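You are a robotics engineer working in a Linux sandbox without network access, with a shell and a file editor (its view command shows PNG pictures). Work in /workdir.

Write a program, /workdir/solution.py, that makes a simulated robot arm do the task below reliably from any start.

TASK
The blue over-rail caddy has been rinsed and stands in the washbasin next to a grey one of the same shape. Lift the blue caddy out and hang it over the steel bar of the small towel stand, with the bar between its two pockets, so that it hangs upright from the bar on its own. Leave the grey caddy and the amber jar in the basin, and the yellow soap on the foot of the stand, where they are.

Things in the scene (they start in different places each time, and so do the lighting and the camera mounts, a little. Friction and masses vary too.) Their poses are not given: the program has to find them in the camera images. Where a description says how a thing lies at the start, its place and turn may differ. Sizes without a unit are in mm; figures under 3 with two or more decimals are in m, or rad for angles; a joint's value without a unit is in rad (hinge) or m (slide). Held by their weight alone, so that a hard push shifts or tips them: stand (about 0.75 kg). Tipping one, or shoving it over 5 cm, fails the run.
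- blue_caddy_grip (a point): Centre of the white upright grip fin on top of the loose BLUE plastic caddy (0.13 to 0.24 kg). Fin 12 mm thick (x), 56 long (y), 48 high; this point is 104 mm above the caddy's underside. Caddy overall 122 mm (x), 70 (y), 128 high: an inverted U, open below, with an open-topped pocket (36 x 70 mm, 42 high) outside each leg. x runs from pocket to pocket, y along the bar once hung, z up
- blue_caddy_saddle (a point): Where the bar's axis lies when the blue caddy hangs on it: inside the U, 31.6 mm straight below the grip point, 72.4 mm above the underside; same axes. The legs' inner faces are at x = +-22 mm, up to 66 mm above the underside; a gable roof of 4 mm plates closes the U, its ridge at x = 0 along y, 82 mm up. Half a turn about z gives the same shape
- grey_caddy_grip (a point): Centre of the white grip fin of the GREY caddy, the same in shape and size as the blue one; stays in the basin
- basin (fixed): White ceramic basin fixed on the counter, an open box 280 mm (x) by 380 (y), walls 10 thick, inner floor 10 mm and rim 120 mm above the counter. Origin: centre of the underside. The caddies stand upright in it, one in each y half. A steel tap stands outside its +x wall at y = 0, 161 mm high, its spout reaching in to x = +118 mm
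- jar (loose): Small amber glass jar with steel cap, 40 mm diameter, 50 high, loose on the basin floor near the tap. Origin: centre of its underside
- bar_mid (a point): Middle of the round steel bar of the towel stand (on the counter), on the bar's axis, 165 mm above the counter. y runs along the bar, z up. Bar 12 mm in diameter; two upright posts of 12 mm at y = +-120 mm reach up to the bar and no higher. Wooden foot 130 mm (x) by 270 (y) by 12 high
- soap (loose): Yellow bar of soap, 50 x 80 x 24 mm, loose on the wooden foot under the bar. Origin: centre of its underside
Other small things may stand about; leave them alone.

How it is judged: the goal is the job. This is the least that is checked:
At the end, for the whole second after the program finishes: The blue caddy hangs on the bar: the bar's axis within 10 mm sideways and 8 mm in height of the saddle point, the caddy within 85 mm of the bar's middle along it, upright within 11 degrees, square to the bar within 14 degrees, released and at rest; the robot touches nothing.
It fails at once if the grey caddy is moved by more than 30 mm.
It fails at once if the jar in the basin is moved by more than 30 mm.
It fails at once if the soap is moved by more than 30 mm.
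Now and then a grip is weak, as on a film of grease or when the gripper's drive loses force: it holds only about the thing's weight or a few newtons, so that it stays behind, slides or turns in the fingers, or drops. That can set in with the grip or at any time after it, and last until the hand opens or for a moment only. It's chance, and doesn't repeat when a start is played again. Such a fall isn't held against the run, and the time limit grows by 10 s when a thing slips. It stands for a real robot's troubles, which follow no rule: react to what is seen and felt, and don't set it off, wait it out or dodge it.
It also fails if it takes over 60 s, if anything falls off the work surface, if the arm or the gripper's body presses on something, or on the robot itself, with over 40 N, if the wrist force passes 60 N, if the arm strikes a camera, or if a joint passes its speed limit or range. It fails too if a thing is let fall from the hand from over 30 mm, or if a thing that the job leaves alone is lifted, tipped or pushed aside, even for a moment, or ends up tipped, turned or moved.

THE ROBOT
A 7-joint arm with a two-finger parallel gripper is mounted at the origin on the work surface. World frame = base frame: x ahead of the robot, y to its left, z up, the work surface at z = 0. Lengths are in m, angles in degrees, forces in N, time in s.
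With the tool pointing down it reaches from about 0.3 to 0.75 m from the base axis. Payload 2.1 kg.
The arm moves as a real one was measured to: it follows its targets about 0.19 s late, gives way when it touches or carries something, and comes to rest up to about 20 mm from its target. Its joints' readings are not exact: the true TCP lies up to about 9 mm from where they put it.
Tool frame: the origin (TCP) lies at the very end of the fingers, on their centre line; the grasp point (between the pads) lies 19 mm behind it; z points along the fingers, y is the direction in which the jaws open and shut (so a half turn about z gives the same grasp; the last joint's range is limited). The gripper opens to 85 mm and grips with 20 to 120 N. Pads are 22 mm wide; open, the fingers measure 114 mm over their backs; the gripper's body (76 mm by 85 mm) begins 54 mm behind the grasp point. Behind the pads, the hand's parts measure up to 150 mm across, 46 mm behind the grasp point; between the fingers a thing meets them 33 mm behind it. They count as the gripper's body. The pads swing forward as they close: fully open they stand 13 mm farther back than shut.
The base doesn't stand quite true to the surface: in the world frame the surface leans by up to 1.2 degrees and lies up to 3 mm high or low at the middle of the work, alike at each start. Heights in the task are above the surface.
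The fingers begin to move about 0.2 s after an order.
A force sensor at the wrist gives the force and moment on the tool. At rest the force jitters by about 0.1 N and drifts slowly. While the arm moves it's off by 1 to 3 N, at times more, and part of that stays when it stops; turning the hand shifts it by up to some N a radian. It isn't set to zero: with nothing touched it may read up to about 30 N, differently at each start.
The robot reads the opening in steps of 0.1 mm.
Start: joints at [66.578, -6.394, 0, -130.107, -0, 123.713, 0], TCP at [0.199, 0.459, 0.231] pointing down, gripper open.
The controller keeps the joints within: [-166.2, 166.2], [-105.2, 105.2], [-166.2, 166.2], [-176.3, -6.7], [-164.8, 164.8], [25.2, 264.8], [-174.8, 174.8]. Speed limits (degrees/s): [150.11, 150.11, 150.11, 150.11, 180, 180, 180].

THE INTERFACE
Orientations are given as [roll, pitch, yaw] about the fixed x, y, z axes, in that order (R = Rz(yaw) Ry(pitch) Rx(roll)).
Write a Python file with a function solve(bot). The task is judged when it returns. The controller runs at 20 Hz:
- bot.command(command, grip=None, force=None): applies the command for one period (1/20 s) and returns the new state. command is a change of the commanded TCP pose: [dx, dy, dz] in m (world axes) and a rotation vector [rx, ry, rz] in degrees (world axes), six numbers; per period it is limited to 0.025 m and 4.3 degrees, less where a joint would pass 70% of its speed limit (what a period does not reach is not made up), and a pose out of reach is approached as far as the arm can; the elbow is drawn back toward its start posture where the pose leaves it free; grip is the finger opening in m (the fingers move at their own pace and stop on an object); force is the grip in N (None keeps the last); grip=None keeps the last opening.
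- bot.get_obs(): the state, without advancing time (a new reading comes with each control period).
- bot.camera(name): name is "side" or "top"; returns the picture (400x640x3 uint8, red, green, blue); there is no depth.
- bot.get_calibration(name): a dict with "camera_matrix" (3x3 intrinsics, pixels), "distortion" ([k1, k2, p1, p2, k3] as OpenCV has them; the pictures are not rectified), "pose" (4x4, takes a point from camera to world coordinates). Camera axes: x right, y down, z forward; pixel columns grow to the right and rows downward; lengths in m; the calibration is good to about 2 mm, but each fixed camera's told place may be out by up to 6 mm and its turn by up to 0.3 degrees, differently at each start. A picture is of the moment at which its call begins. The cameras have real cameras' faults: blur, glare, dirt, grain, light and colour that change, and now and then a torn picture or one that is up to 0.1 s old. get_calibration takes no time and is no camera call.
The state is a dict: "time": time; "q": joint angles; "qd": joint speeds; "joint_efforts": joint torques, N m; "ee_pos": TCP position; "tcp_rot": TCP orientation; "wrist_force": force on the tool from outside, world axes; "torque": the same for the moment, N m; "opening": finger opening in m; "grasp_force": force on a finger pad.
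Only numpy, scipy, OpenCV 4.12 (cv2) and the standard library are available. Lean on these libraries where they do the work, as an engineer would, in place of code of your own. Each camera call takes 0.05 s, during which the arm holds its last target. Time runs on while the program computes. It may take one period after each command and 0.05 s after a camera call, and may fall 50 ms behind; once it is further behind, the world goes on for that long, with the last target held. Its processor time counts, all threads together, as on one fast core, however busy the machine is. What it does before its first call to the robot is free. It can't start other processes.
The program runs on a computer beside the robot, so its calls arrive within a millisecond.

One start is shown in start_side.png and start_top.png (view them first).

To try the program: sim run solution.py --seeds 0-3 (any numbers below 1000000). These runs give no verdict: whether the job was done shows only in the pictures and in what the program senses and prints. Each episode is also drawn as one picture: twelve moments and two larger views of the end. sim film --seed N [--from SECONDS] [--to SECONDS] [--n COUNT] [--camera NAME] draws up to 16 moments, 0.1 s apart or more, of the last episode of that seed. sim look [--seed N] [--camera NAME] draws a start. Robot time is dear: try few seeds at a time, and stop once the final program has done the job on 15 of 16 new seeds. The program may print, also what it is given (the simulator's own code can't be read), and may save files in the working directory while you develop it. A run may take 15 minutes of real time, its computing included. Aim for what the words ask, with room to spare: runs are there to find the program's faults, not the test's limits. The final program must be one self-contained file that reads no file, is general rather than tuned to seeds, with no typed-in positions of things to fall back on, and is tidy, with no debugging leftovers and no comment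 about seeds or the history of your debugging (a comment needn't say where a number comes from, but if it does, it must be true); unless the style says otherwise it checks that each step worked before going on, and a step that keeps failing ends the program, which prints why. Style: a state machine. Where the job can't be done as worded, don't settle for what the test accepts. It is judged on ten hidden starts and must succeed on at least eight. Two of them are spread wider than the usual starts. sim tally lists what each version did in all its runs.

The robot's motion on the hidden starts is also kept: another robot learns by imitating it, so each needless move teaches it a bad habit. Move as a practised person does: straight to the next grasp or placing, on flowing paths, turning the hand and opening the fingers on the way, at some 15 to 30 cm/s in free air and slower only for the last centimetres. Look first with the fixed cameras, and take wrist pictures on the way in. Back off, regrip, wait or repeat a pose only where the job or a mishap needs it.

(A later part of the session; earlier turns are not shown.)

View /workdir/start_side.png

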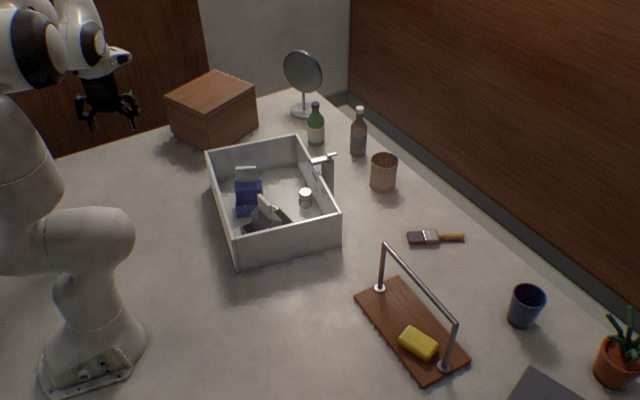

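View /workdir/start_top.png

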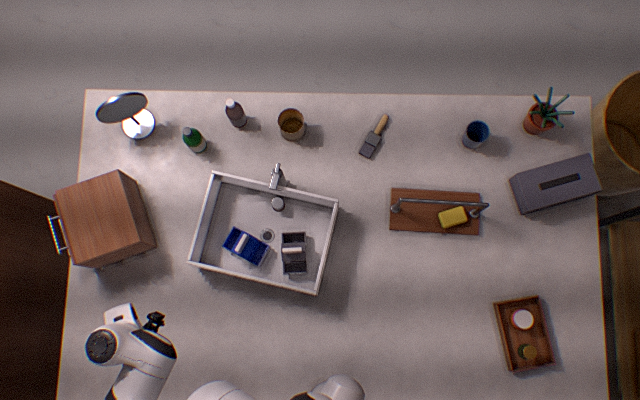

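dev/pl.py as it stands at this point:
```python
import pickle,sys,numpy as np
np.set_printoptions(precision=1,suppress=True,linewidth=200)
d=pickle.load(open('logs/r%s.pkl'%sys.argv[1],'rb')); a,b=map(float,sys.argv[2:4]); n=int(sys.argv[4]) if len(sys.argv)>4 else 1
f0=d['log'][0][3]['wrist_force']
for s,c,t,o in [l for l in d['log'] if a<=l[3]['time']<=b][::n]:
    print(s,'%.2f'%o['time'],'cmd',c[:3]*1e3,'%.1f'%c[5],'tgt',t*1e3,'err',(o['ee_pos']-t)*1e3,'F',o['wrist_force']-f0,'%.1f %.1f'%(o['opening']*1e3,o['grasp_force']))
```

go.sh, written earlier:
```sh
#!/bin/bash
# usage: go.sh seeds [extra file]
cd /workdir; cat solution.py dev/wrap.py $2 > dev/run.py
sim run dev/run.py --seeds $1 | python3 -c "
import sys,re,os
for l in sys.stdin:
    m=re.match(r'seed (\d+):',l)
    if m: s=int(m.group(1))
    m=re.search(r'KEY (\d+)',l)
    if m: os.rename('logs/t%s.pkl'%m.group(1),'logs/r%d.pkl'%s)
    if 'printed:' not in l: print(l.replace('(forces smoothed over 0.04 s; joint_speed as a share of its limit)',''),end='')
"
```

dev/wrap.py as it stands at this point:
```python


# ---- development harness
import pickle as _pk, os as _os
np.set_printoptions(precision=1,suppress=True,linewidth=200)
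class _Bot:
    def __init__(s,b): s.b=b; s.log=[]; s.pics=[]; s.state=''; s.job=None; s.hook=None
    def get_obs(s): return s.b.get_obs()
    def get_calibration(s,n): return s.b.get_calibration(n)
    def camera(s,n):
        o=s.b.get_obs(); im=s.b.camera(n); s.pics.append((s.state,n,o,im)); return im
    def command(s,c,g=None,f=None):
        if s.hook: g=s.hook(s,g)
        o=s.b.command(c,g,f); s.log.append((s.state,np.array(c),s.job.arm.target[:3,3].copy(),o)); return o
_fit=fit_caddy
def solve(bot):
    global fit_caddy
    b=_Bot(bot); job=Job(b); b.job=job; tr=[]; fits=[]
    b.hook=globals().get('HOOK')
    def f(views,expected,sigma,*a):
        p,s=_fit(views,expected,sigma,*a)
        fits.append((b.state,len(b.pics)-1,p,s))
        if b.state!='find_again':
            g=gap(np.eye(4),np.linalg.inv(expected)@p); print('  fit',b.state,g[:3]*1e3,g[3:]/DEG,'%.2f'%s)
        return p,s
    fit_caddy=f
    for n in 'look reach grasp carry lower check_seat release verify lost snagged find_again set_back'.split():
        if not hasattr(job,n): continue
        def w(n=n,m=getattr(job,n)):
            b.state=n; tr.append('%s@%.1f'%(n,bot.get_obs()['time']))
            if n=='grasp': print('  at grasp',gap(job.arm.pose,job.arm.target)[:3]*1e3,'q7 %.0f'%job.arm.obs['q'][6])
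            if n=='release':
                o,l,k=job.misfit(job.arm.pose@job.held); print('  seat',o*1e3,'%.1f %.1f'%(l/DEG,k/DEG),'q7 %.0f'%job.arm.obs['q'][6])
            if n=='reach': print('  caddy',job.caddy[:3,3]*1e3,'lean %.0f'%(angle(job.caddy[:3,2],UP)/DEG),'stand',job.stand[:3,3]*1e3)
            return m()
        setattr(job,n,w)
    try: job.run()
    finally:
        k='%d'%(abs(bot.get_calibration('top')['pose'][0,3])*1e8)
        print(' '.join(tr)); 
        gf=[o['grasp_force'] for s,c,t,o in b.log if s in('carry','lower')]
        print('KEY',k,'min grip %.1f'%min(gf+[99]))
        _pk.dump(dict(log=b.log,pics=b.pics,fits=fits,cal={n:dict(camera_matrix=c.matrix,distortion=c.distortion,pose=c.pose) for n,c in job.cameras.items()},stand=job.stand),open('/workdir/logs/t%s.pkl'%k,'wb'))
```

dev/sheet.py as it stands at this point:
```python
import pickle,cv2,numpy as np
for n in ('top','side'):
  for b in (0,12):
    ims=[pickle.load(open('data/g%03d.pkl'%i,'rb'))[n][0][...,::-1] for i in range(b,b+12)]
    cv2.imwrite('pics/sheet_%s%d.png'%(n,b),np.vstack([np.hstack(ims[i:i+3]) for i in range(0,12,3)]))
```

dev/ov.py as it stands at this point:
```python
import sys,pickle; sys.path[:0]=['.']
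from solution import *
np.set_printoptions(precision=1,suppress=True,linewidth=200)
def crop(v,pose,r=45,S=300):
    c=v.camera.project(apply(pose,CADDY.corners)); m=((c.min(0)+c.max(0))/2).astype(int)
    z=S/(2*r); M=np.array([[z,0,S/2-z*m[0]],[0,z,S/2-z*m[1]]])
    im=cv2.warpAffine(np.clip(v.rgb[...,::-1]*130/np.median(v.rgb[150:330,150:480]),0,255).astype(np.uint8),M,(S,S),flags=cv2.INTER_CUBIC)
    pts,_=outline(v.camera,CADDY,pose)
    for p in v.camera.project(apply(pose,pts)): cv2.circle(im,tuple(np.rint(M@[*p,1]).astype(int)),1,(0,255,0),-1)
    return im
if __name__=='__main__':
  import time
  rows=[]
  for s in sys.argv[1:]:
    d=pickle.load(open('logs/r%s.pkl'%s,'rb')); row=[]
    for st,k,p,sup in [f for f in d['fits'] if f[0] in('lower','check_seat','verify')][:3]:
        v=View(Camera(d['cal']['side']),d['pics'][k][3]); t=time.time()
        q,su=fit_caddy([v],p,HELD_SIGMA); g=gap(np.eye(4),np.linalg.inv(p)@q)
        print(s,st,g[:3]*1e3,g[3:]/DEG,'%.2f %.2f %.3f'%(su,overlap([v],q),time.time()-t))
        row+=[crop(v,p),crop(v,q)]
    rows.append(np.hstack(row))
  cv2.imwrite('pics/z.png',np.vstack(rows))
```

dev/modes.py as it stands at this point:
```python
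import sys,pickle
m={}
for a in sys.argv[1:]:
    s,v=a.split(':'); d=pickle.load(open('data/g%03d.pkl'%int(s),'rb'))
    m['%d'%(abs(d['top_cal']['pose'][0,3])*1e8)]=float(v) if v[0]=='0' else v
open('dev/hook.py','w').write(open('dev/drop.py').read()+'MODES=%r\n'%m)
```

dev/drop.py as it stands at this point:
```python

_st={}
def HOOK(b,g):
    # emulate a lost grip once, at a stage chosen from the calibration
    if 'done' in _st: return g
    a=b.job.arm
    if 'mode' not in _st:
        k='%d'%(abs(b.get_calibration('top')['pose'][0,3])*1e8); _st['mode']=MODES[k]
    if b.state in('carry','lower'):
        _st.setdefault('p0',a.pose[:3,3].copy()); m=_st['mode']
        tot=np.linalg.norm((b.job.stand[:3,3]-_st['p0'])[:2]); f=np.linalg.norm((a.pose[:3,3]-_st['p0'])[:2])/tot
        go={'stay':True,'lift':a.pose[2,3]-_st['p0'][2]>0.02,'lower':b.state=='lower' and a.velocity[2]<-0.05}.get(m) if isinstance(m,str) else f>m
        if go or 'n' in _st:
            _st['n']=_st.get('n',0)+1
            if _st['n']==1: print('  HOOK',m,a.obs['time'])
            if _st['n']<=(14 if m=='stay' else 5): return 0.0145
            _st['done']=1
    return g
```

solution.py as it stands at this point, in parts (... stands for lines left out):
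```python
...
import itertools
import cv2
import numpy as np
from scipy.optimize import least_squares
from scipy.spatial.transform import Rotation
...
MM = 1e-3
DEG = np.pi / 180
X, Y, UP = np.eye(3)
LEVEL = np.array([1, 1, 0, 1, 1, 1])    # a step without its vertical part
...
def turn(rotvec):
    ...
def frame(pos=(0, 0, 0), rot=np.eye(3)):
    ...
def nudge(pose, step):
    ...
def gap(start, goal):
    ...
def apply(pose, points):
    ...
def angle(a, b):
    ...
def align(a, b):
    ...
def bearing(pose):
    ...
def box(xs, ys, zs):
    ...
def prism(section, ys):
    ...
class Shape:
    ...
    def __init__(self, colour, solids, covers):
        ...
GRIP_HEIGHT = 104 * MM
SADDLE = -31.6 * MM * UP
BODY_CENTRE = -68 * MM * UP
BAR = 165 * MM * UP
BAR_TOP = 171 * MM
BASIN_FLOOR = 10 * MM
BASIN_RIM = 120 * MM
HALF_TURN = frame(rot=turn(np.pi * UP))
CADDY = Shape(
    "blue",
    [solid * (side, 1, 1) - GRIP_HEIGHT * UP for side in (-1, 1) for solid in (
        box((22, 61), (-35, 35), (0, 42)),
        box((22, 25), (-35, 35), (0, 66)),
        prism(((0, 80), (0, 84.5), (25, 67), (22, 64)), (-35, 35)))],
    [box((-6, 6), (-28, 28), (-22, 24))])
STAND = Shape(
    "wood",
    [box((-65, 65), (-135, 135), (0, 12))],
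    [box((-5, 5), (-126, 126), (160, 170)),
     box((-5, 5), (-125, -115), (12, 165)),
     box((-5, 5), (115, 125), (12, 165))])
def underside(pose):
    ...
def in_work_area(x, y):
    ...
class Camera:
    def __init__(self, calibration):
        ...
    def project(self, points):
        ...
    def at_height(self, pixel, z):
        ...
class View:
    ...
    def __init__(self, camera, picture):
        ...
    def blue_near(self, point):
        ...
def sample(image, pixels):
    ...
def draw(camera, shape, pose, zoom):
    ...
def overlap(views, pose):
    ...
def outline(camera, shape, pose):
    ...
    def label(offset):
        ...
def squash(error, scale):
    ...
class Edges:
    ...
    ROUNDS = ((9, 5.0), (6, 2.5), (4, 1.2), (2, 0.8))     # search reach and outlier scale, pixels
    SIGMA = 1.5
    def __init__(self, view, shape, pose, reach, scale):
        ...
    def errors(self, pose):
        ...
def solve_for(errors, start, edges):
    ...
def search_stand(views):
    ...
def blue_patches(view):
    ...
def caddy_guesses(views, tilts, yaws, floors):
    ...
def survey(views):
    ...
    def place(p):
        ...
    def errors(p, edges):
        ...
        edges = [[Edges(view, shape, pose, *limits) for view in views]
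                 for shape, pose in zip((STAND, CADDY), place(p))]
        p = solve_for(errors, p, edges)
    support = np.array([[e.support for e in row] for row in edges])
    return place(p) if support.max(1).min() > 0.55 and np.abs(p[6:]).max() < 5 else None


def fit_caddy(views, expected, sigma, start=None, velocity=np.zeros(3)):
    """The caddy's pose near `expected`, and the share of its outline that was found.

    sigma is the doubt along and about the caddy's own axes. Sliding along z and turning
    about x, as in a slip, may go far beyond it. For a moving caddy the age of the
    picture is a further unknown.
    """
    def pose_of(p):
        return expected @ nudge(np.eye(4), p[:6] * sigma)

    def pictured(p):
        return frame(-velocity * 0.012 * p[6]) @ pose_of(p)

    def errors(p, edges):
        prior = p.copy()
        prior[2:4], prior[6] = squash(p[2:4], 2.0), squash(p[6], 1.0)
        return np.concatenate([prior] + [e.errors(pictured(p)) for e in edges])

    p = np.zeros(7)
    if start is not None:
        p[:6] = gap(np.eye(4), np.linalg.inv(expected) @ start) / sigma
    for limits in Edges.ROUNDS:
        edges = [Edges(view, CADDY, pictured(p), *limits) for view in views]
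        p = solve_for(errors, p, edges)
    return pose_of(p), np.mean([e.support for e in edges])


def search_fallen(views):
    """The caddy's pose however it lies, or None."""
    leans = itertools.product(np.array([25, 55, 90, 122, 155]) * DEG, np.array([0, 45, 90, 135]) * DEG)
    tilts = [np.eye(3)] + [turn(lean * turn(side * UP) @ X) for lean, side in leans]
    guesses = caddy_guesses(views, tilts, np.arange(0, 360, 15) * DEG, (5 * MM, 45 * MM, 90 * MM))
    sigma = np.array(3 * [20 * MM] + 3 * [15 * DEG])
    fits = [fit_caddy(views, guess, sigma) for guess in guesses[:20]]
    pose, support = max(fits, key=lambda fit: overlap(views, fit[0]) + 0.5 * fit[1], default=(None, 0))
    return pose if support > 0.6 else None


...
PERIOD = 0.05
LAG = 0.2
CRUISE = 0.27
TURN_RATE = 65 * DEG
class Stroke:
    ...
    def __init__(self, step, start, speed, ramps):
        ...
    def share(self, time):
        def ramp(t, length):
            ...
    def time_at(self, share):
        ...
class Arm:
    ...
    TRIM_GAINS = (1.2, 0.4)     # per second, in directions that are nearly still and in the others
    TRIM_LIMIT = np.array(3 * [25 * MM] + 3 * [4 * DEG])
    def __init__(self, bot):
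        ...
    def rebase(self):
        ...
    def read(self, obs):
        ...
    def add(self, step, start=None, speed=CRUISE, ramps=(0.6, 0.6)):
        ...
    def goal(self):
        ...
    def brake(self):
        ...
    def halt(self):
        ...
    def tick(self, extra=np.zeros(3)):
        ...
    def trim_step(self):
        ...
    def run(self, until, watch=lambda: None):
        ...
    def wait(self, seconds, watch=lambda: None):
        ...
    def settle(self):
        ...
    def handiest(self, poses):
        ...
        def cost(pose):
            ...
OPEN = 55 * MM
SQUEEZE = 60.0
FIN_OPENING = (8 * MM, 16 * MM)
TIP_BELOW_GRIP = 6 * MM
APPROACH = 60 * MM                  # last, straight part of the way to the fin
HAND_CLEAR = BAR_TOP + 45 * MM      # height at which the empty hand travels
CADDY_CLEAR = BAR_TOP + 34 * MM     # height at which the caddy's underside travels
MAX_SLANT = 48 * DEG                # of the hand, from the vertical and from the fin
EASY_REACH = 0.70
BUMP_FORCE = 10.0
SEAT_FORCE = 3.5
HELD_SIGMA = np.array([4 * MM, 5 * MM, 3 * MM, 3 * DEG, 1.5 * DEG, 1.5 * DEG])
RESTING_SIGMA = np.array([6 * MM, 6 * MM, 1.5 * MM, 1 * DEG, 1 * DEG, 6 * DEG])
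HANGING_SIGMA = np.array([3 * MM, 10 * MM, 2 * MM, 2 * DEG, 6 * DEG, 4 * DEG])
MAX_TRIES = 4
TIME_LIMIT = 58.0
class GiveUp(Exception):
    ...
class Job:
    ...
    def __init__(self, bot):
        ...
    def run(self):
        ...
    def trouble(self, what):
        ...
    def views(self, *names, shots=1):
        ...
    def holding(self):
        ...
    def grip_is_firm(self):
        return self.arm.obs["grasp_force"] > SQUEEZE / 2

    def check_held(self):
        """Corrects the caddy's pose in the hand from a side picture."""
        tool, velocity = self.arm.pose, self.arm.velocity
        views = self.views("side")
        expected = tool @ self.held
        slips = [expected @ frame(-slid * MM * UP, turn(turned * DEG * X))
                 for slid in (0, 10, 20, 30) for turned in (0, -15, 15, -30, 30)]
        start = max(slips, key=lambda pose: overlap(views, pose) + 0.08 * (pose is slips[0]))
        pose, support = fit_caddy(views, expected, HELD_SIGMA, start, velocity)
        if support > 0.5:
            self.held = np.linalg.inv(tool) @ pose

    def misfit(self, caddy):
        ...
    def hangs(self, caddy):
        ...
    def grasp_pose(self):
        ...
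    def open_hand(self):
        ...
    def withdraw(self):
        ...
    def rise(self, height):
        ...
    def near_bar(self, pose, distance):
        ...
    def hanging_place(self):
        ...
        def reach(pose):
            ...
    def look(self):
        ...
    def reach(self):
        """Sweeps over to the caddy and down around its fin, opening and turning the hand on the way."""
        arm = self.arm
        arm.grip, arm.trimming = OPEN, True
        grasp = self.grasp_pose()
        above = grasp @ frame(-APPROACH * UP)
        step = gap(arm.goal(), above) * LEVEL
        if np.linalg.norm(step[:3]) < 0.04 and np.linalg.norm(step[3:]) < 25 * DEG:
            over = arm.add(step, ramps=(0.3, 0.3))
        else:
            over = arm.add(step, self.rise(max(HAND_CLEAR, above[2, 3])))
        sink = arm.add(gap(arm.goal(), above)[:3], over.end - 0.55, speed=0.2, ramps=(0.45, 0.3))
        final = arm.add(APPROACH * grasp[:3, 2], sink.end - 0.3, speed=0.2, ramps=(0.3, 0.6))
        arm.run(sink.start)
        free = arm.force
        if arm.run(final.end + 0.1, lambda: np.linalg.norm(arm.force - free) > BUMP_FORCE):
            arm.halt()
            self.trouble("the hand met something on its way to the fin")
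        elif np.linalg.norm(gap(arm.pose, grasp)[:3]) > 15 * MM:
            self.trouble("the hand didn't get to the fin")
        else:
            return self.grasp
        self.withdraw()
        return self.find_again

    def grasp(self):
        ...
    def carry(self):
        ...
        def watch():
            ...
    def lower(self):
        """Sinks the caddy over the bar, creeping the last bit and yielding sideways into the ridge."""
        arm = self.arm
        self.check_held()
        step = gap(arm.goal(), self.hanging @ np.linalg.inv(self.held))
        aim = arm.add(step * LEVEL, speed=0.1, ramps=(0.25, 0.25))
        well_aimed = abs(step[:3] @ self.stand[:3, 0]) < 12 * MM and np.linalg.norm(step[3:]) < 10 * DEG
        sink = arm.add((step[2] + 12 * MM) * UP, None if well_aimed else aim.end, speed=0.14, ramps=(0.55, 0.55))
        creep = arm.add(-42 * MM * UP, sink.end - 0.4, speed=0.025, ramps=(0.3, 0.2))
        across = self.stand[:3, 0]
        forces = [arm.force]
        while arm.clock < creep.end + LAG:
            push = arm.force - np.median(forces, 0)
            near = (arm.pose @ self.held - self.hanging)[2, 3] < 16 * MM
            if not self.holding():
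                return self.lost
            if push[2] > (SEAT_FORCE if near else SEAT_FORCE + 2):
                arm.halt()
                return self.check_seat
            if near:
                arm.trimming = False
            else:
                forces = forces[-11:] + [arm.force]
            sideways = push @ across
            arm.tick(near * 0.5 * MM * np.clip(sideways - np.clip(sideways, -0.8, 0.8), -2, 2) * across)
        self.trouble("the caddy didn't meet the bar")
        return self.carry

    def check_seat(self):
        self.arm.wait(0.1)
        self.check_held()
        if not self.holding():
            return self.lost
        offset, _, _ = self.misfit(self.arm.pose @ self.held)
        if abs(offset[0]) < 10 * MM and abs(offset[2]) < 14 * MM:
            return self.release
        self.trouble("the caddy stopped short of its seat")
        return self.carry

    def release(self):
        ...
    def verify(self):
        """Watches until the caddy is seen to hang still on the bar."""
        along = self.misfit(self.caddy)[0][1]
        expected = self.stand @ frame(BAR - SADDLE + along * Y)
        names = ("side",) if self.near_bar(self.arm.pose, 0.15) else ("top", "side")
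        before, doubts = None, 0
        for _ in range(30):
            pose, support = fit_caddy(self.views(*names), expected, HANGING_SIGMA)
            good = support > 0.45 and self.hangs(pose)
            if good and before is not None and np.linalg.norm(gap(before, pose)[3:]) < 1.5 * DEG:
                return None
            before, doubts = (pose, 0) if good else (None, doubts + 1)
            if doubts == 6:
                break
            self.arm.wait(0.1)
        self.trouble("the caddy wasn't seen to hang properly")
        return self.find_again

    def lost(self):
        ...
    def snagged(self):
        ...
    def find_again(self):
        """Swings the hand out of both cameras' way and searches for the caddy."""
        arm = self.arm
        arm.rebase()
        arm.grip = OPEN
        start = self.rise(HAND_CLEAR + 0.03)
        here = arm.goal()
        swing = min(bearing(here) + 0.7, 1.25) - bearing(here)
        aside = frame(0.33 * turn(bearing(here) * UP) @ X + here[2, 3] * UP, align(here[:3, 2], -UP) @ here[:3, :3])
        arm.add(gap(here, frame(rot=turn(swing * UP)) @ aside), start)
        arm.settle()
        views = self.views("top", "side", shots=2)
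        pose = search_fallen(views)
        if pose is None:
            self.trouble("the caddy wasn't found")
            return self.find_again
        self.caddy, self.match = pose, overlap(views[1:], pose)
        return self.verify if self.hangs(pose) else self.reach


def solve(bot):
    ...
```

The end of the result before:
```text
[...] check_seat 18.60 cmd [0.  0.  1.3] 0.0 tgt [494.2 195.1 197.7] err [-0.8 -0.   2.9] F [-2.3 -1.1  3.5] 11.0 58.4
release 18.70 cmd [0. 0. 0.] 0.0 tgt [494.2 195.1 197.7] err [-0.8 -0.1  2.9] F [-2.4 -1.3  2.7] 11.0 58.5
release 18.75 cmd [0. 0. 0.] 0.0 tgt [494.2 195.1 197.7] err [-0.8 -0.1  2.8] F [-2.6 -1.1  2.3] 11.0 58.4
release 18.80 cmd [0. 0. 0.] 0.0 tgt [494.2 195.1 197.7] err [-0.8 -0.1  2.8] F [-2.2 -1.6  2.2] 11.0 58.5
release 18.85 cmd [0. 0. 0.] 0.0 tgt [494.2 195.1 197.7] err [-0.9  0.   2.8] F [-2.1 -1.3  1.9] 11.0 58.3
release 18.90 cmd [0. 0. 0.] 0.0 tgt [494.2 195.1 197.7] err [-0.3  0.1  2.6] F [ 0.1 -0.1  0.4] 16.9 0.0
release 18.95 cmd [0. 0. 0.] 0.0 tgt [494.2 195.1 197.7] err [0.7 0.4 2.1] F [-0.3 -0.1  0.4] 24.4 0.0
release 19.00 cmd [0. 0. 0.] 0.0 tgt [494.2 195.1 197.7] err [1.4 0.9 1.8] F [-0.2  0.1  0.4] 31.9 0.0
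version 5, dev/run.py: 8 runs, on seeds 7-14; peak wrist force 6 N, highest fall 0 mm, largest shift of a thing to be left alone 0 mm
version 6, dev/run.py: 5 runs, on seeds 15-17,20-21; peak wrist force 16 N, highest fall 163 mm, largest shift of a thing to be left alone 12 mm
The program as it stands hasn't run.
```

```bash
cd /workdir; cat > dev/df.py <<'E'
import pickle,cv2,numpy as np
rows=[]
for s in (17,20,21,15,16):
    d=pickle.load(open('logs/r%d.pkl'%s,'rb')); P=d['pics']
    g=lambda im:(lambda x:x/np.median(x))(cv2.GaussianBlur(im.astype(np.float32).mean(2),(0,0),.8))
    side=[p for p in P if p[1]=='side']; mid=[p for p in side if p[0] in('find_again','lost')] or side[2:3]
    c=lambda a,b:np.clip(np.dstack([g(a[3]),g(b[3]),g(b[3])])*150,0,255).astype(np.uint8)[100:400,140:520]
    rows.append(cv2.resize(np.vstack([c(side[0],mid[-1]),c(mid[-1],side[-1])]),None,fx=1.3,fy=1.3))
cv2.imwrite('pics/z.png',np.hstack(rows))
d=pickle.load(open('logs/r21.pkl','rb')); print([round(l[3]['grasp_force']) for l in d['log'] if l[0] in('carry','lower')])
E
python3 dev/df.py
```

View /workdir/pics/z.png

```text
[59, 60, 59, 59, 59, 47, 41, 40, 40, 40, 40, 40, 40, 40, 40, 40, 40, 40, 40, 40, 40, 40, 40, 40, 40, 40, 40, 40, 40, 40, 40, 40, 40, 40, 40, 40, 40, 40, 40, 40, 40, 40, 40, 40, 40, 40, 40, 40, 40, 40, 40, 40, 40, 40, 40, 40, 40, 40, 40, 40, 40, 40, 40, 40, 40, 40, 40, 40, 40, 40, 40, 0, 0, 0, 0, 0, 0, 37]
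```

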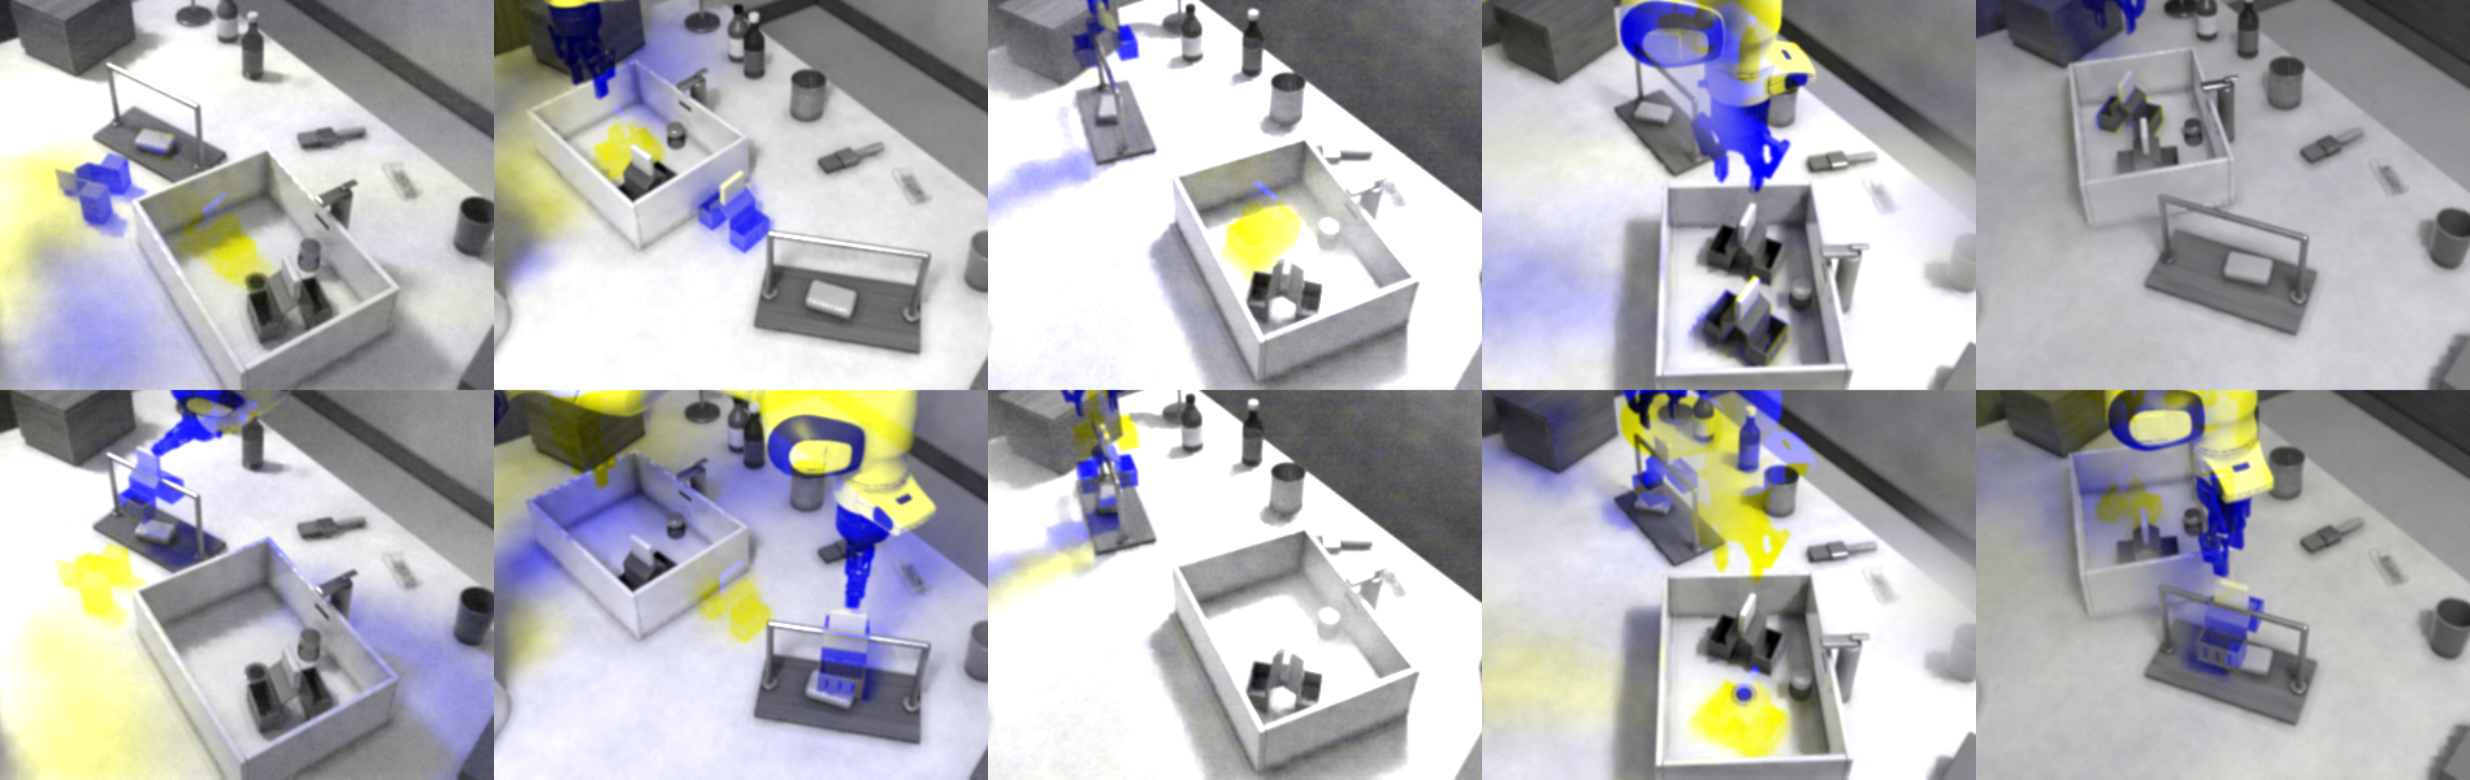

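```bash
cd /workdir; python3 - <<'E'
s=open('solution.py').read()
def rep(a,b):
    global s
    assert s.count(a)==1,(s.count(a),a); s=s.replace(a,b)
rep('''def fit_caddy(views, expected, sigma, start=None, velocity=np.zeros(3)):
    """The caddy's pose near `expected`, and the share of its outline that was found.

    sigma is the doubt along and about the caddy's own axes. Sliding along z and turning
    about x, as in a slip, may go far beyond it. For a moving caddy the age of the
''','''def fit(views, shape, expected, sigma, start=None, velocity=np.zeros(3)):
    """The shape's pose near `expected`, and the share of its outline that was found.

    sigma is the doubt along and about the shape's own axes. Sliding along z and turning
    about x, as in a slip, may go far beyond it. For a moving shape the age of the
''')
rep("Edges(view, CADDY, pictured(p)","Edges(view, shape, pictured(p)")
s=s.replace("fit_caddy(views, ","fit(views, CADDY, ").replace("fit_caddy(self.views(*names), ","fit(self.views(*names), CADDY, ")
rep("key=lambda fit: overlap(views, fit[0]) + 0.5 * fit[1]","key=lambda found: overlap(views, found[0]) + 0.5 * found[1]")
rep("> SQUEEZE / 2","> SQUEEZE / 4")
rep("for slid in (0, 10, 20, 30)","for slid in (0, -10, 10, 20, 30)")
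rep('''                arm.halt()
                return self.check_seat
''','''                arm.halt()
                break
''')
rep('''        self.trouble("the caddy didn't meet the bar")
        return self.carry
''','''        return self.check_seat
''')
rep("the caddy stopped short of its seat","the caddy didn't seat on the bar")
rep('''        pose = search_fallen(views)
''','''        stand, support = fit(views, STAND, self.stand, RESTING_SIGMA)
        if support > 0.6:
            self.stand = stand
        pose = search_fallen(views)
''')
rep("out of both cameras' way and searches for the caddy.","out of both cameras' way and finds the caddy, and the stand it may have struck.")
open('solution.py','w').write(s)
s=open('dev/wrap.py').read()
s=s.replace("_fit=fit_caddy","_fit=fit").replace("global fit_caddy","global fit").replace("fit_caddy=f","fit=f").replace("def f(views,expected","def f(views,shape,expected").replace("_fit(views,expected","_fit(views,shape,expected").replace("!='find_again'","!='find_again' or shape is STAND")
open('dev/wrap.py','w').write(s)
E
sed -i 's/fit_caddy(\[v\],/fit([v],CADDY,/' dev/ov.py
cat > dev/stress.py <<'E'
import sys,pickle,time; sys.path[:0]=['.']
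from solution import *
np.set_printoptions(precision=1,suppress=True,linewidth=200)
rng=np.random.default_rng(0); N=('top','side')
def err(a,b):
    g=gap(a,b); return np.linalg.norm(g[:3])*1e3, abs((g[5]/DEG+90)%180-90)
def smudge(im,c,a,r):
    yy,xx=np.mgrid[:400,:640]; w=a*np.exp(-((xx-c[0])**2+(yy-c[1])**2)/(2*r*r))[...,None]
    return im*(1-w)+w*(cv2.GaussianBlur(im,(0,0),4)*.3+.7*np.median(im[150:330,150:480],(0,1))*1.1)
res={}
for i in range(24):
    d=pickle.load(open('data/g%03d.pkl'%i,'rb'))
    ims={n:np.mean(d[n][:2],0) for n in N}
    V=lambda ims,cal=None:[View(Camera((cal or {}).get(n,d[n+'_cal'])),ims[n]) for n in N]
    v=V(ims); ref=survey(v)
    def chk(tag,views):
        r=survey(views)
        e=(*err(ref[0],r[0]),*err(ref[1],r[1])) if r else (999,)*4
        res.setdefault(tag,[]).append(e)
        if max(e)>(14 if tag=='cal' else 6): print(i,tag,np.array(e))
    chk('single',V({n:d[n][3] for n in N}))
    for k,n in enumerate(N):
        for o in (0,1):
            c=v[k].camera.project(ref[o][None,:3,3])[0]+rng.normal(0,8,2)
            chk('smudge%s%d'%(n,o),V({**ims,n:smudge(ims[n],c,.8,30)}))
        im=ims[n].copy(); row=int(rng.uniform(170,300)); im[row:]=np.roll(im[row:],8,1); chk('torn',V({**ims,n:(im+ims[n])/2}))
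    u=lambda m:(lambda x:x/np.linalg.norm(x)*m)(rng.normal(size=3))
    chk('cal',V(ims,{n:{**d[n+'_cal'],'pose':nudge(d[n+'_cal']['pose'],np.r_[u(.006),u(.3*DEG)])} for n in N}))
for k,e in res.items(): print(k,np.median(e,0),np.max(e,0))
# in-hand slips: pretend that the program expects the caddy elsewhere
class B:
    def get_obs(s): return dict(ee_pos=[0,0,0],tcp_rot=[0,0,0],wrist_force=[0,0,0])
E=[]
for s in range(7,17):
    d=pickle.load(open('logs/r%d.pkl'%s,'rb'))
    for st,k,p,sup in [f for f in d['fits'] if f[0] in('lower','check_seat')]:
        v=View(Camera(d['cal']['side']),d['pics'][k][3]); p,_=fit([v],CADDY,p,HELD_SIGMA)
        for sl,tu in ((10,0),(20,0),(28,8),(0,20),(15,-25),(5,40)):
            j=Job(B()); j.views=lambda *a:[v]; j.held=p@np.linalg.inv(frame(-sl*MM*UP,turn(tu*DEG*X))); t=time.time(); j.check_held(); t=time.time()-t
            g=gap(np.eye(4),np.linalg.inv(p)@j.held); E.append([sl,tu,*abs(g[:3]*1e3),abs(g[3]/DEG),t*1e3])
E=np.array(E).reshape(-1,6,7); print(np.median(E,0)); print(E.max(0))
E
OMP_NUM_THREADS=1 python3 dev/stress.py
```

```text
1 torn [7.9 0.1 6.2 0.6]
2 torn [11.9  0.2  1.1 11.3]
3 torn [10.9  0.   7.2  0.1]
5 torn [11.5  0.4  4.9  6.2]
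13 torn [ 3.2  0.2 20.7  1.6]
18 torn [ 8.8  0.  11.8  1.5]
18 torn [7.9 0.  6.8 0.7]
21 torn [ 1.6  0.1 10.7  4.3]
22 torn [ 8.3  0.3 10.1  1.5]
single [0.2 0.  0.3 0.2] [0.8 0.1 0.9 0.6]
smudgetop0 [0.6 0.  0.3 0.1] [1.3 0.1 0.8 0.3]
smudgetop1 [0.2 0.  0.4 0.2] [0.7 0.1 1.4 1.2]
torn [0.8 0.  0.7 0.2] [11.9  0.4 20.7 11.3]
smudgeside0 [0.7 0.  0.4 0.1] [1.3 0.1 1.6 0.6]
smudgeside1 [0.2 0.  0.4 0.3] [0.6 0.1 1.2 1.4]
cal [4.7 0.1 5.  0.2] [12.7  0.3 11.1  1.1]
[[ 10.    0.    2.5   2.5   5.6   0.7  18. ]
 [ 20.    0.    1.6   1.2   3.4   0.5  16.3]
 [ 28.    8.    1.7   1.3   3.3   1.7  16.9]
 [  0.   20.    0.3   1.    0.4   1.   16.3]
 [ 15.  -25.    2.9   5.6   8.2   1.2  17.2]
 [  5.   40.    0.9   2.4   2.1   2.1  17. ]]
[[ 10.    0.    4.1   4.7   6.9   2.   24.8]
 [ 20.    0.    3.2   3.7   6.1   1.7  18.9]
 [ 28.    8.    2.9   3.6   7.8   6.8  19.8]
 [  0.   20.    0.9   3.1   0.8   3.7  17.5]
 [ 15.  -25.    5.2  11.3  11.7  10.3  24.7]
 [  5.   40.    2.2   4.8   3.2   5.7  19. ]]
```

```bash
cd /workdir; cat > dev/torn.py <<'E'
import pickle,numpy as np,cv2,glob
def shifts(a,b):
    g=lambda x:cv2.Sobel(cv2.GaussianBlur(np.log(x.astype(np.float32).mean(2)+10),(0,0),1),-1,1,0)
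    a,b=g(a),g(b); c=np.array([(a*np.roll(b,k,1)).reshape(10,-1).sum(1) for k in range(-20,21)])
    return c.argmax(0)-20
n=0
for i in range(24):
    d=pickle.load(open('data/g%03d.pkl'%i,'rb'))
    for c in('top','side'):
        m=np.median(d[c],0)
        for k,im in enumerate(d[c]):
            s=shifts(im,m); n+=1
            if s.any(): print(i,c,k,s)
for f in glob.glob('logs/r*.pkl'):
    P=pickle.load(open(f,'rb'))['pics']
    for c in('top','side'):
        Q=[p for p in P if p[1]==c]
        for p in Q[1:]:
            s=shifts(p[3],Q[0][3]); n+=1
            if s[3:].any(): print(f,p[0],c,s)
print(n)
E
python3 dev/torn.py
```

```text
logs/r15.pkl lost side [ 0  1  0  0  0  0  0  0 -1  0]
logs/r16.pkl verify side [ 0  0  0  0 -1  0  0  0  0  0]
logs/r16.pkl verify side [ 0  0  1  0 -1  0  0  0  0  0]
logs/r12.pkl check_seat side [ 0  0  0 -1  0  0  0  0  0  0]
logs/r12.pkl verify side [ 0 13  0  1  0  0  0  0  0  0]
logs/r12.pkl verify side [ 0 13  0  1  0  0  0  0  0  0]
logs/r4.pkl snagged side [ 0  0  0  0 -1  0  0  0  0  0]
306
```

```bash
cd /workdir; python3 - <<'E'
s=open('solution.py').read()
a='''        sink = arm.add(gap(arm.goal(), above)[:3], over.end - 0.55, speed=0.2, ramps=(0.45, 0.3))
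        final = arm.add(APPROACH * grasp[:3, 2], sink.end - 0.3, speed=0.2, ramps=(0.3, 0.6))
'''
b='''        speed = 0.2 if angle(self.caddy[:3, 2], UP) < 15 * DEG else 0.08    # a slanted hand may meet a wall
        sink = arm.add(gap(arm.goal(), above)[:3], over.end - 0.55, speed, ramps=(0.45, 0.3))
        final = arm.add(APPROACH * grasp[:3, 2], sink.end - 0.3, speed, ramps=(0.3, 0.6))
'''
assert a in s; open('solution.py','w').write(s.replace(a,b))
s=open('dev/drop.py').read()
s=s.replace("go={'stay':True,","go={'stay':True,'slide':f>0.3,").replace("(14 if m=='stay' else 5)","{'stay':14,'slide':1}.get(m,5)")
open('dev/drop.py','w').write(s)
E
python3 dev/modes.py 18:slide 19:0.02 23:0.62; dev/go.sh 18,19,23 dev/hook.py; sim tally | tail -2
```

```text
seed 18: ran (14.19 s, 0.14 s of it while the program computed)
  peaks : {'wrist_N': 7.75, 'joint_speed': 0.2}
      caddy [580.9 199.7 114.8] lean 0 stand [ 436.2 -282.     1.5]
      at grasp [-1.6 -0.6  0.3] q7 35
      HOOK slide 5.7917
      fit lower [-1.7 -3.4 -6.5] [1.1 0.3 0.3] 1.00
      fit check_seat [ 0.1 -0.5 -1.3] [ 1.1  0.1 -0.2] 0.93
    8.3 s: the caddy didn't seat on the bar
      fit lower [ 0.9 -0.8 -1.6] [-0.1 -0.5  0.2] 1.00
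      fit check_seat [-0.1  1.2 -1.1] [ 0.4 -0.1 -0.1] 0.97
      seat [-3.3  3.1 12.8] 1.2 0.2 q7 43
      fit verify [1.1 4.4 0. ] [ 0.7 -1.7 -0.7] 0.97
      fit verify [1.2 4.5 0. ] [ 0.6 -1.7 -0.7] 0.97
    Done: the blue caddy hangs on the bar.
    look@0.0 reach@0.3 grasp@3.6 carry@4.1 lower@7.0 check_seat@8.2 carry@8.3 lower@9.9 check_seat@11.2 release@11.3 verify@12.7
    KEY 26652084 min grip 0.0
seed 19: ran (11.18 s, 0.98 s of it while the program computed)
  peaks : {'wrist_N': 4.35, 'joint_speed': 0.38}
      caddy [490.1  76.4 114.1] lean 0 stand [ 414.3 -316.6   -0. ]
      at grasp [-0.1  0.6 -0.5] q7 -37
      HOOK 0.02 5.2417
    5.8 s: the caddy slipped from the fingers
      fit lost [-6.6  3.9 22.1] [0.1 0.3 2.7] 0.31
      fit find_again [-0.1  0.3  0.1] [-0.3  0.2 -0.1] 0.86
      caddy [475.2 203.6  29.8] lean 120 stand [ 414.1 -316.3    0.1]
    Giving up: the caddy lies so that the hand can't get at its fin.
    look@0.0 reach@0.3 grasp@3.6 carry@4.1 lost@5.8 find_again@6.3 reach@9.4
    KEY 27941914 min grip 0.0
seed 23: ran (9.87 s, 0.12 s of it while the program computed)
  peaks : {'wrist_N': 3.27, 'joint_speed': 0.31}
      caddy [ 520.5 -235.3  114.7] lean 0 stand [465.3 257.8  -1. ]
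      at grasp [-0.6  1.3  1.6] q7 -128
      HOOK 0.62 7.525
    8.1 s: the caddy slipped from the fingers
      fit verify [  1.7 -18.3  -0.8] [-0.8 -0.6 -1.9] 0.93
      fit verify [  1.9 -17.8  -0.8] [-0.8 -1.6 -0.9] 0.93
    Done: the blue caddy hangs on the bar.
    look@0.0 reach@0.3 grasp@4.7 carry@5.2 lost@8.1 verify@8.4
    KEY 26865895 min grip 0.0
seed 18 drawn, picture: /workdir/pics/film_49_18.png
seed 19 drawn, picture: /workdir/pics/film_49_19.png
seed 23 drawn, picture: /workdir/pics/film_49_23.png
3 run
version 7, dev/run.py: 3 runs, on seeds 18-19,23; peak wrist force 8 N, highest fall 78 mm, largest shift of a thing to be left alone 11 mm
The program as it stands hasn't run.
```

```bash
cd /workdir; python3 dev/pl.py 18 6.9 8.4; python3 dev/pl.py 18 10.8 11.6; python3 - <<'E'
import sys,pickle; sys.path[:0]=['.','dev']
from ov import *
d=pickle.load(open('logs/r18.pkl','rb')); row=[]
for st,k,p,sup in d['fits'][:5]:
    row.append(crop(View(Camera(d['cal']['side']),d['pics'][k][3]),p,55,380))
cv2.imwrite('pics/z.png',np.hstack(row))
E
```

View /workdir/pics/z.png

View /workdir/pics/film_49_19.png

```text
carry 6.94 cmd [-1.6 -6.   0. ] -0.7 tgt [ 440.8 -271.7  302.2] err [-1.2 33.1 -0.1] F [ 0.2 -1.2 -1.6] 9.7 62.3
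carry 6.99 cmd [-1.2 -4.6  0. ] -0.5 tgt [ 439.4 -276.3  302.2] err [-3.9 28.9 -0.2] F [-0.2 -0.8 -1.7] 9.7 62.3
lower 7.09 cmd [-0.7 -3.3 -0. ] -0.4 tgt [ 438.5 -279.6  302.1] err [-9.2 18.1 -0.2] F [-0.5 -1.4 -1.7] 9.7 62.3
lower 7.14 cmd [-0.3 -1.9 -0.3] -0.2 tgt [ 437.9 -281.6  301.8] err [-10.5  15.4   0.1] F [-0.4 -0.7 -1.5] 9.7 62.3
lower 7.19 cmd [ 0.  -0.8 -0.8] -0.1 tgt [ 437.6 -282.4  300.9] err [-11.1  12.9   0.9] F [-0.  -0.5 -1.5] 9.7 62.3
lower 7.24 cmd [ 0.2  0.1 -1.6] -0.1 tgt [ 437.5 -282.3  299.3] err [-11.5  10.3   2.4] F [-0.2 -0.6 -1. ] 9.7 62.3
lower 7.29 cmd [ 0.9  0.4 -2.5] -0.0 tgt [ 437.6 -281.6  296.8] err [-11.4   7.8   4.6] F [-0.1 -0.8 -1.1] 9.7 62.3
lower 7.34 cmd [ 0.9  0.4 -3.5] -0.0 tgt [ 437.7 -280.9  293.3] err [-11.    5.9   7.5] F [ 0.4 -0.5 -1.5] 9.7 62.3
lower 7.39 cmd [ 0.8  0.2 -4.5] -0.0 tgt [ 437.8 -280.3  288.8] err [-10.2   4.4  11.1] F [ 0.  -0.1 -1.6] 9.7 62.3
lower 7.44 cmd [ 0.7 -0.  -5.4] -0.0 tgt [ 437.9 -279.9  283.4] err [-8.7  3.4 15.5] F [ 0.2  0.2 -0.9] 9.7 62.3
lower 7.49 cmd [ 0.5 -0.2 -6.1] -0.0 tgt [ 437.9 -279.8  277.3] err [-6.8  2.8 20.2] F [ 0.8 -0.2 -0.6] 9.7 62.3
lower 7.54 cmd [ 0.4 -0.3 -6.7] -0.0 tgt [ 437.9 -279.8  270.6] err [-4.9  2.5 24.3] F [ 0.5 -0.6 -0.5] 9.7 62.3
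lower 7.59 cmd [ 0.3 -0.2 -7. ] -0.0 tgt [ 437.9 -279.8  263.7] err [-3.2  2.3 27.5] F [ 0.9 -0.1 -0.8] 9.7 62.3
lower 7.64 cmd [ 0.2 -0.2 -7. ] -0.0 tgt [ 437.9 -279.8  256.7] err [-2.   2.1 29.6] F [ 0.9  0.3 -0.3] 9.7 62.3
lower 7.69 cmd [ 0.1 -0.1 -7.1] -0.0 tgt [ 437.9 -279.8  249.7] err [-1.2  1.8 30.4] F [ 0.9 -0.3 -0.8] 9.7 62.3
lower 7.74 cmd [ 0.1 -0.1 -7. ] -0.0 tgt [ 437.9 -279.8  242.7] err [-0.8  1.4 30.6] F [ 1.3  0.5 -1.1] 9.7 62.3
lower 7.79 cmd [ 0.1 -0.1 -6.8] -0.0 tgt [ 437.9 -279.8  235.9] err [-0.8  0.8 29.9] F [ 1.   0.1 -1. ] 9.7 62.3
lower 7.84 cmd [ 0.  -0.  -6.3] -0.0 tgt [ 437.9 -279.8  229.7] err [-0.8  0.3 28.6] F [ 1.1  0.  -1.4] 9.7 62.3
lower 7.89 cmd [ 0.1 -0.  -5.6] -0.0 tgt [ 437.9 -279.8  224.1] err [-1.  -0.1 26.4] F [ 0.9  0.  -1.4] 9.7 62.3
lower 7.94 cmd [ 0.1  0.  -4.9] -0.0 tgt [ 437.9 -279.8  219.2] err [-1.1 -0.3 23.8] F [ 0.4 -0.5 -1.5] 9.7 62.3
lower 7.99 cmd [ 0.1  0.  -4.1] -0.0 tgt [ 437.9 -279.8  215.1] err [-1.2 -0.4 20.8] F [ 0.8 -0.3 -2.3] 9.7 62.3
lower 8.04 cmd [ 0.1  0.  -3.5] -0.0 tgt [ 437.9 -279.8  211.6] err [-1.4 -0.5 17.8] F [ 1.  -0.4 -1.8] 9.7 62.3
lower 8.09 cmd [ 0.1  0.  -2.8] -0.0 tgt [ 437.9 -279.8  208.8] err [-1.5 -0.4 14.8] F [ 0.2  0.1 -2.2] 9.7 62.3
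lower 8.14 cmd [ 0.1  0.  -2.2] 0.0 tgt [ 437.9 -279.8  206.6] err [-1.5 -0.3 12. ] F [-0.6 -0.1  2.2] 9.7 63.0
lower 8.19 cmd [ 0.1  0.  -1.7] 0.0 tgt [ 437.9 -279.8  204.9] err [-2.1 -0.9 11. ] F [-4.8 -0.1  8.9] 9.7 63.9
check_seat 8.24 cmd [0.1 0.1 1.9] 0.0 tgt [ 437.9 -279.8  206.8] err [-2.8 -1.8  8.7] F [-1.  -0.4  2. ] 9.7 62.6
check_seat 8.29 cmd [0.2 0.1 1.7] 0.0 tgt [ 437.9 -279.8  208.8] err [-2.8 -2.4  6.3] F [-1.6 -0.5  3. ] 9.7 62.9
carry 8.39 cmd [ 0.2  0.1 -0.3] 0.0 tgt [ 437.9 -279.8  208.9] err [-3.3 -2.7  5.9] F [-1.6 -0.4  2.2] 9.7 62.8
lower 10.84 cmd [ 0.2 -0.2 -5.5] 0.0 tgt [ 436.7 -278.8  225.9] err [-2.4  3.3 27. ] F [ 0.7  0.4 -1.4] 9.7 62.3
lower 10.89 cmd [ 0.1 -0.2 -4.7] 0.0 tgt [ 436.7 -278.8  221.1] err [-2.4  3.1 24.2] F [ 0.9 -0.3 -1.6] 9.7 62.3
lower 10.94 cmd [ 0.1 -0.2 -4. ] 0.0 tgt [ 436.7 -278.8  217.2] err [-2.3  2.9 21.1] F [ 0.9 -0.4 -2.3] 9.7 62.3
lower 10.99 cmd [ 0.1 -0.2 -3.3] 0.0 tgt [ 436.7 -278.8  213.8] err [-2.3  2.7 17.9] F [ 0.7 -0.2 -2.5] 9.7 62.3
lower 11.04 cmd [ 0.1 -0.2 -2.7] 0.0 tgt [ 436.7 -278.8  211.1] err [-2.3  2.6 14.9] F [ 1.1 -0.2 -2.2] 9.7 62.3
lower 11.09 cmd [ 0.1 -0.2 -2.1] 0.0 tgt [ 436.7 -278.8  209. ] err [-2.3  2.5 12.1] F [ 0.9 -0.4 -1.6] 9.7 62.3
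lower 11.14 cmd [ 0.1 -0.1 -1.6] 0.0 tgt [ 436.7 -278.8  207.4] err [-2.2  2.3  9.7] F [ 0.7 -0.1 -2.1] 9.7 62.3
lower 11.19 cmd [ 0.1 -0.1 -1.3] 0.0 tgt [ 436.7 -278.8  206.1] err [-2.4  1.9  8.4] F [-3.2 -0.8  7. ] 9.7 63.6
check_seat 11.24 cmd [ 0.1 -0.1  1.4] 0.0 tgt [ 436.7 -278.8  207.6] err [-3.1  1.2  6.6] F [-1.5  0.5  2.9] 9.7 62.8
check_seat 11.29 cmd [ 0.2 -0.1  1.3] 0.0 tgt [ 436.7 -278.8  209. ] err [-3.1  0.5  5.2] F [-0.9  0.2  2.6] 9.7 62.8
release 11.39 cmd [ 0.2 -0.  -0.3] 0.0 tgt [ 436.7 -278.8  209. ] err [-2.9  0.2  5.3] F [-1.3  0.   2.1] 9.7 62.7
release 11.44 cmd [ 0.2 -0.  -0.4] 0.0 tgt [ 436.7 -278.8  209. ] err [-2.8  0.3  5.3] F [-1.4 -0.   2.2] 9.7 62.7
release 11.49 cmd [ 0.2 -0.  -0.5] 0.0 tgt [ 436.7 -278.8  209. ] err [-2.8  0.2  5.3] F [-1.5  0.1  1.9] 9.7 62.7
release 11.54 cmd [ 0.2 -0.  -0.4] 0.0 tgt [ 436.7 -278.8  209. ] err [-2.8  0.2  5.3] F [-1.8  0.2  2.5] 9.7 62.8
release 11.59 cmd [ 0.2 -0.  -0.3] 0.0 tgt [ 436.7 -278.8  209. ] err [-2.4  0.1  5.1] F [ 0.4 -0.   0.4] 15.7 0.0
```

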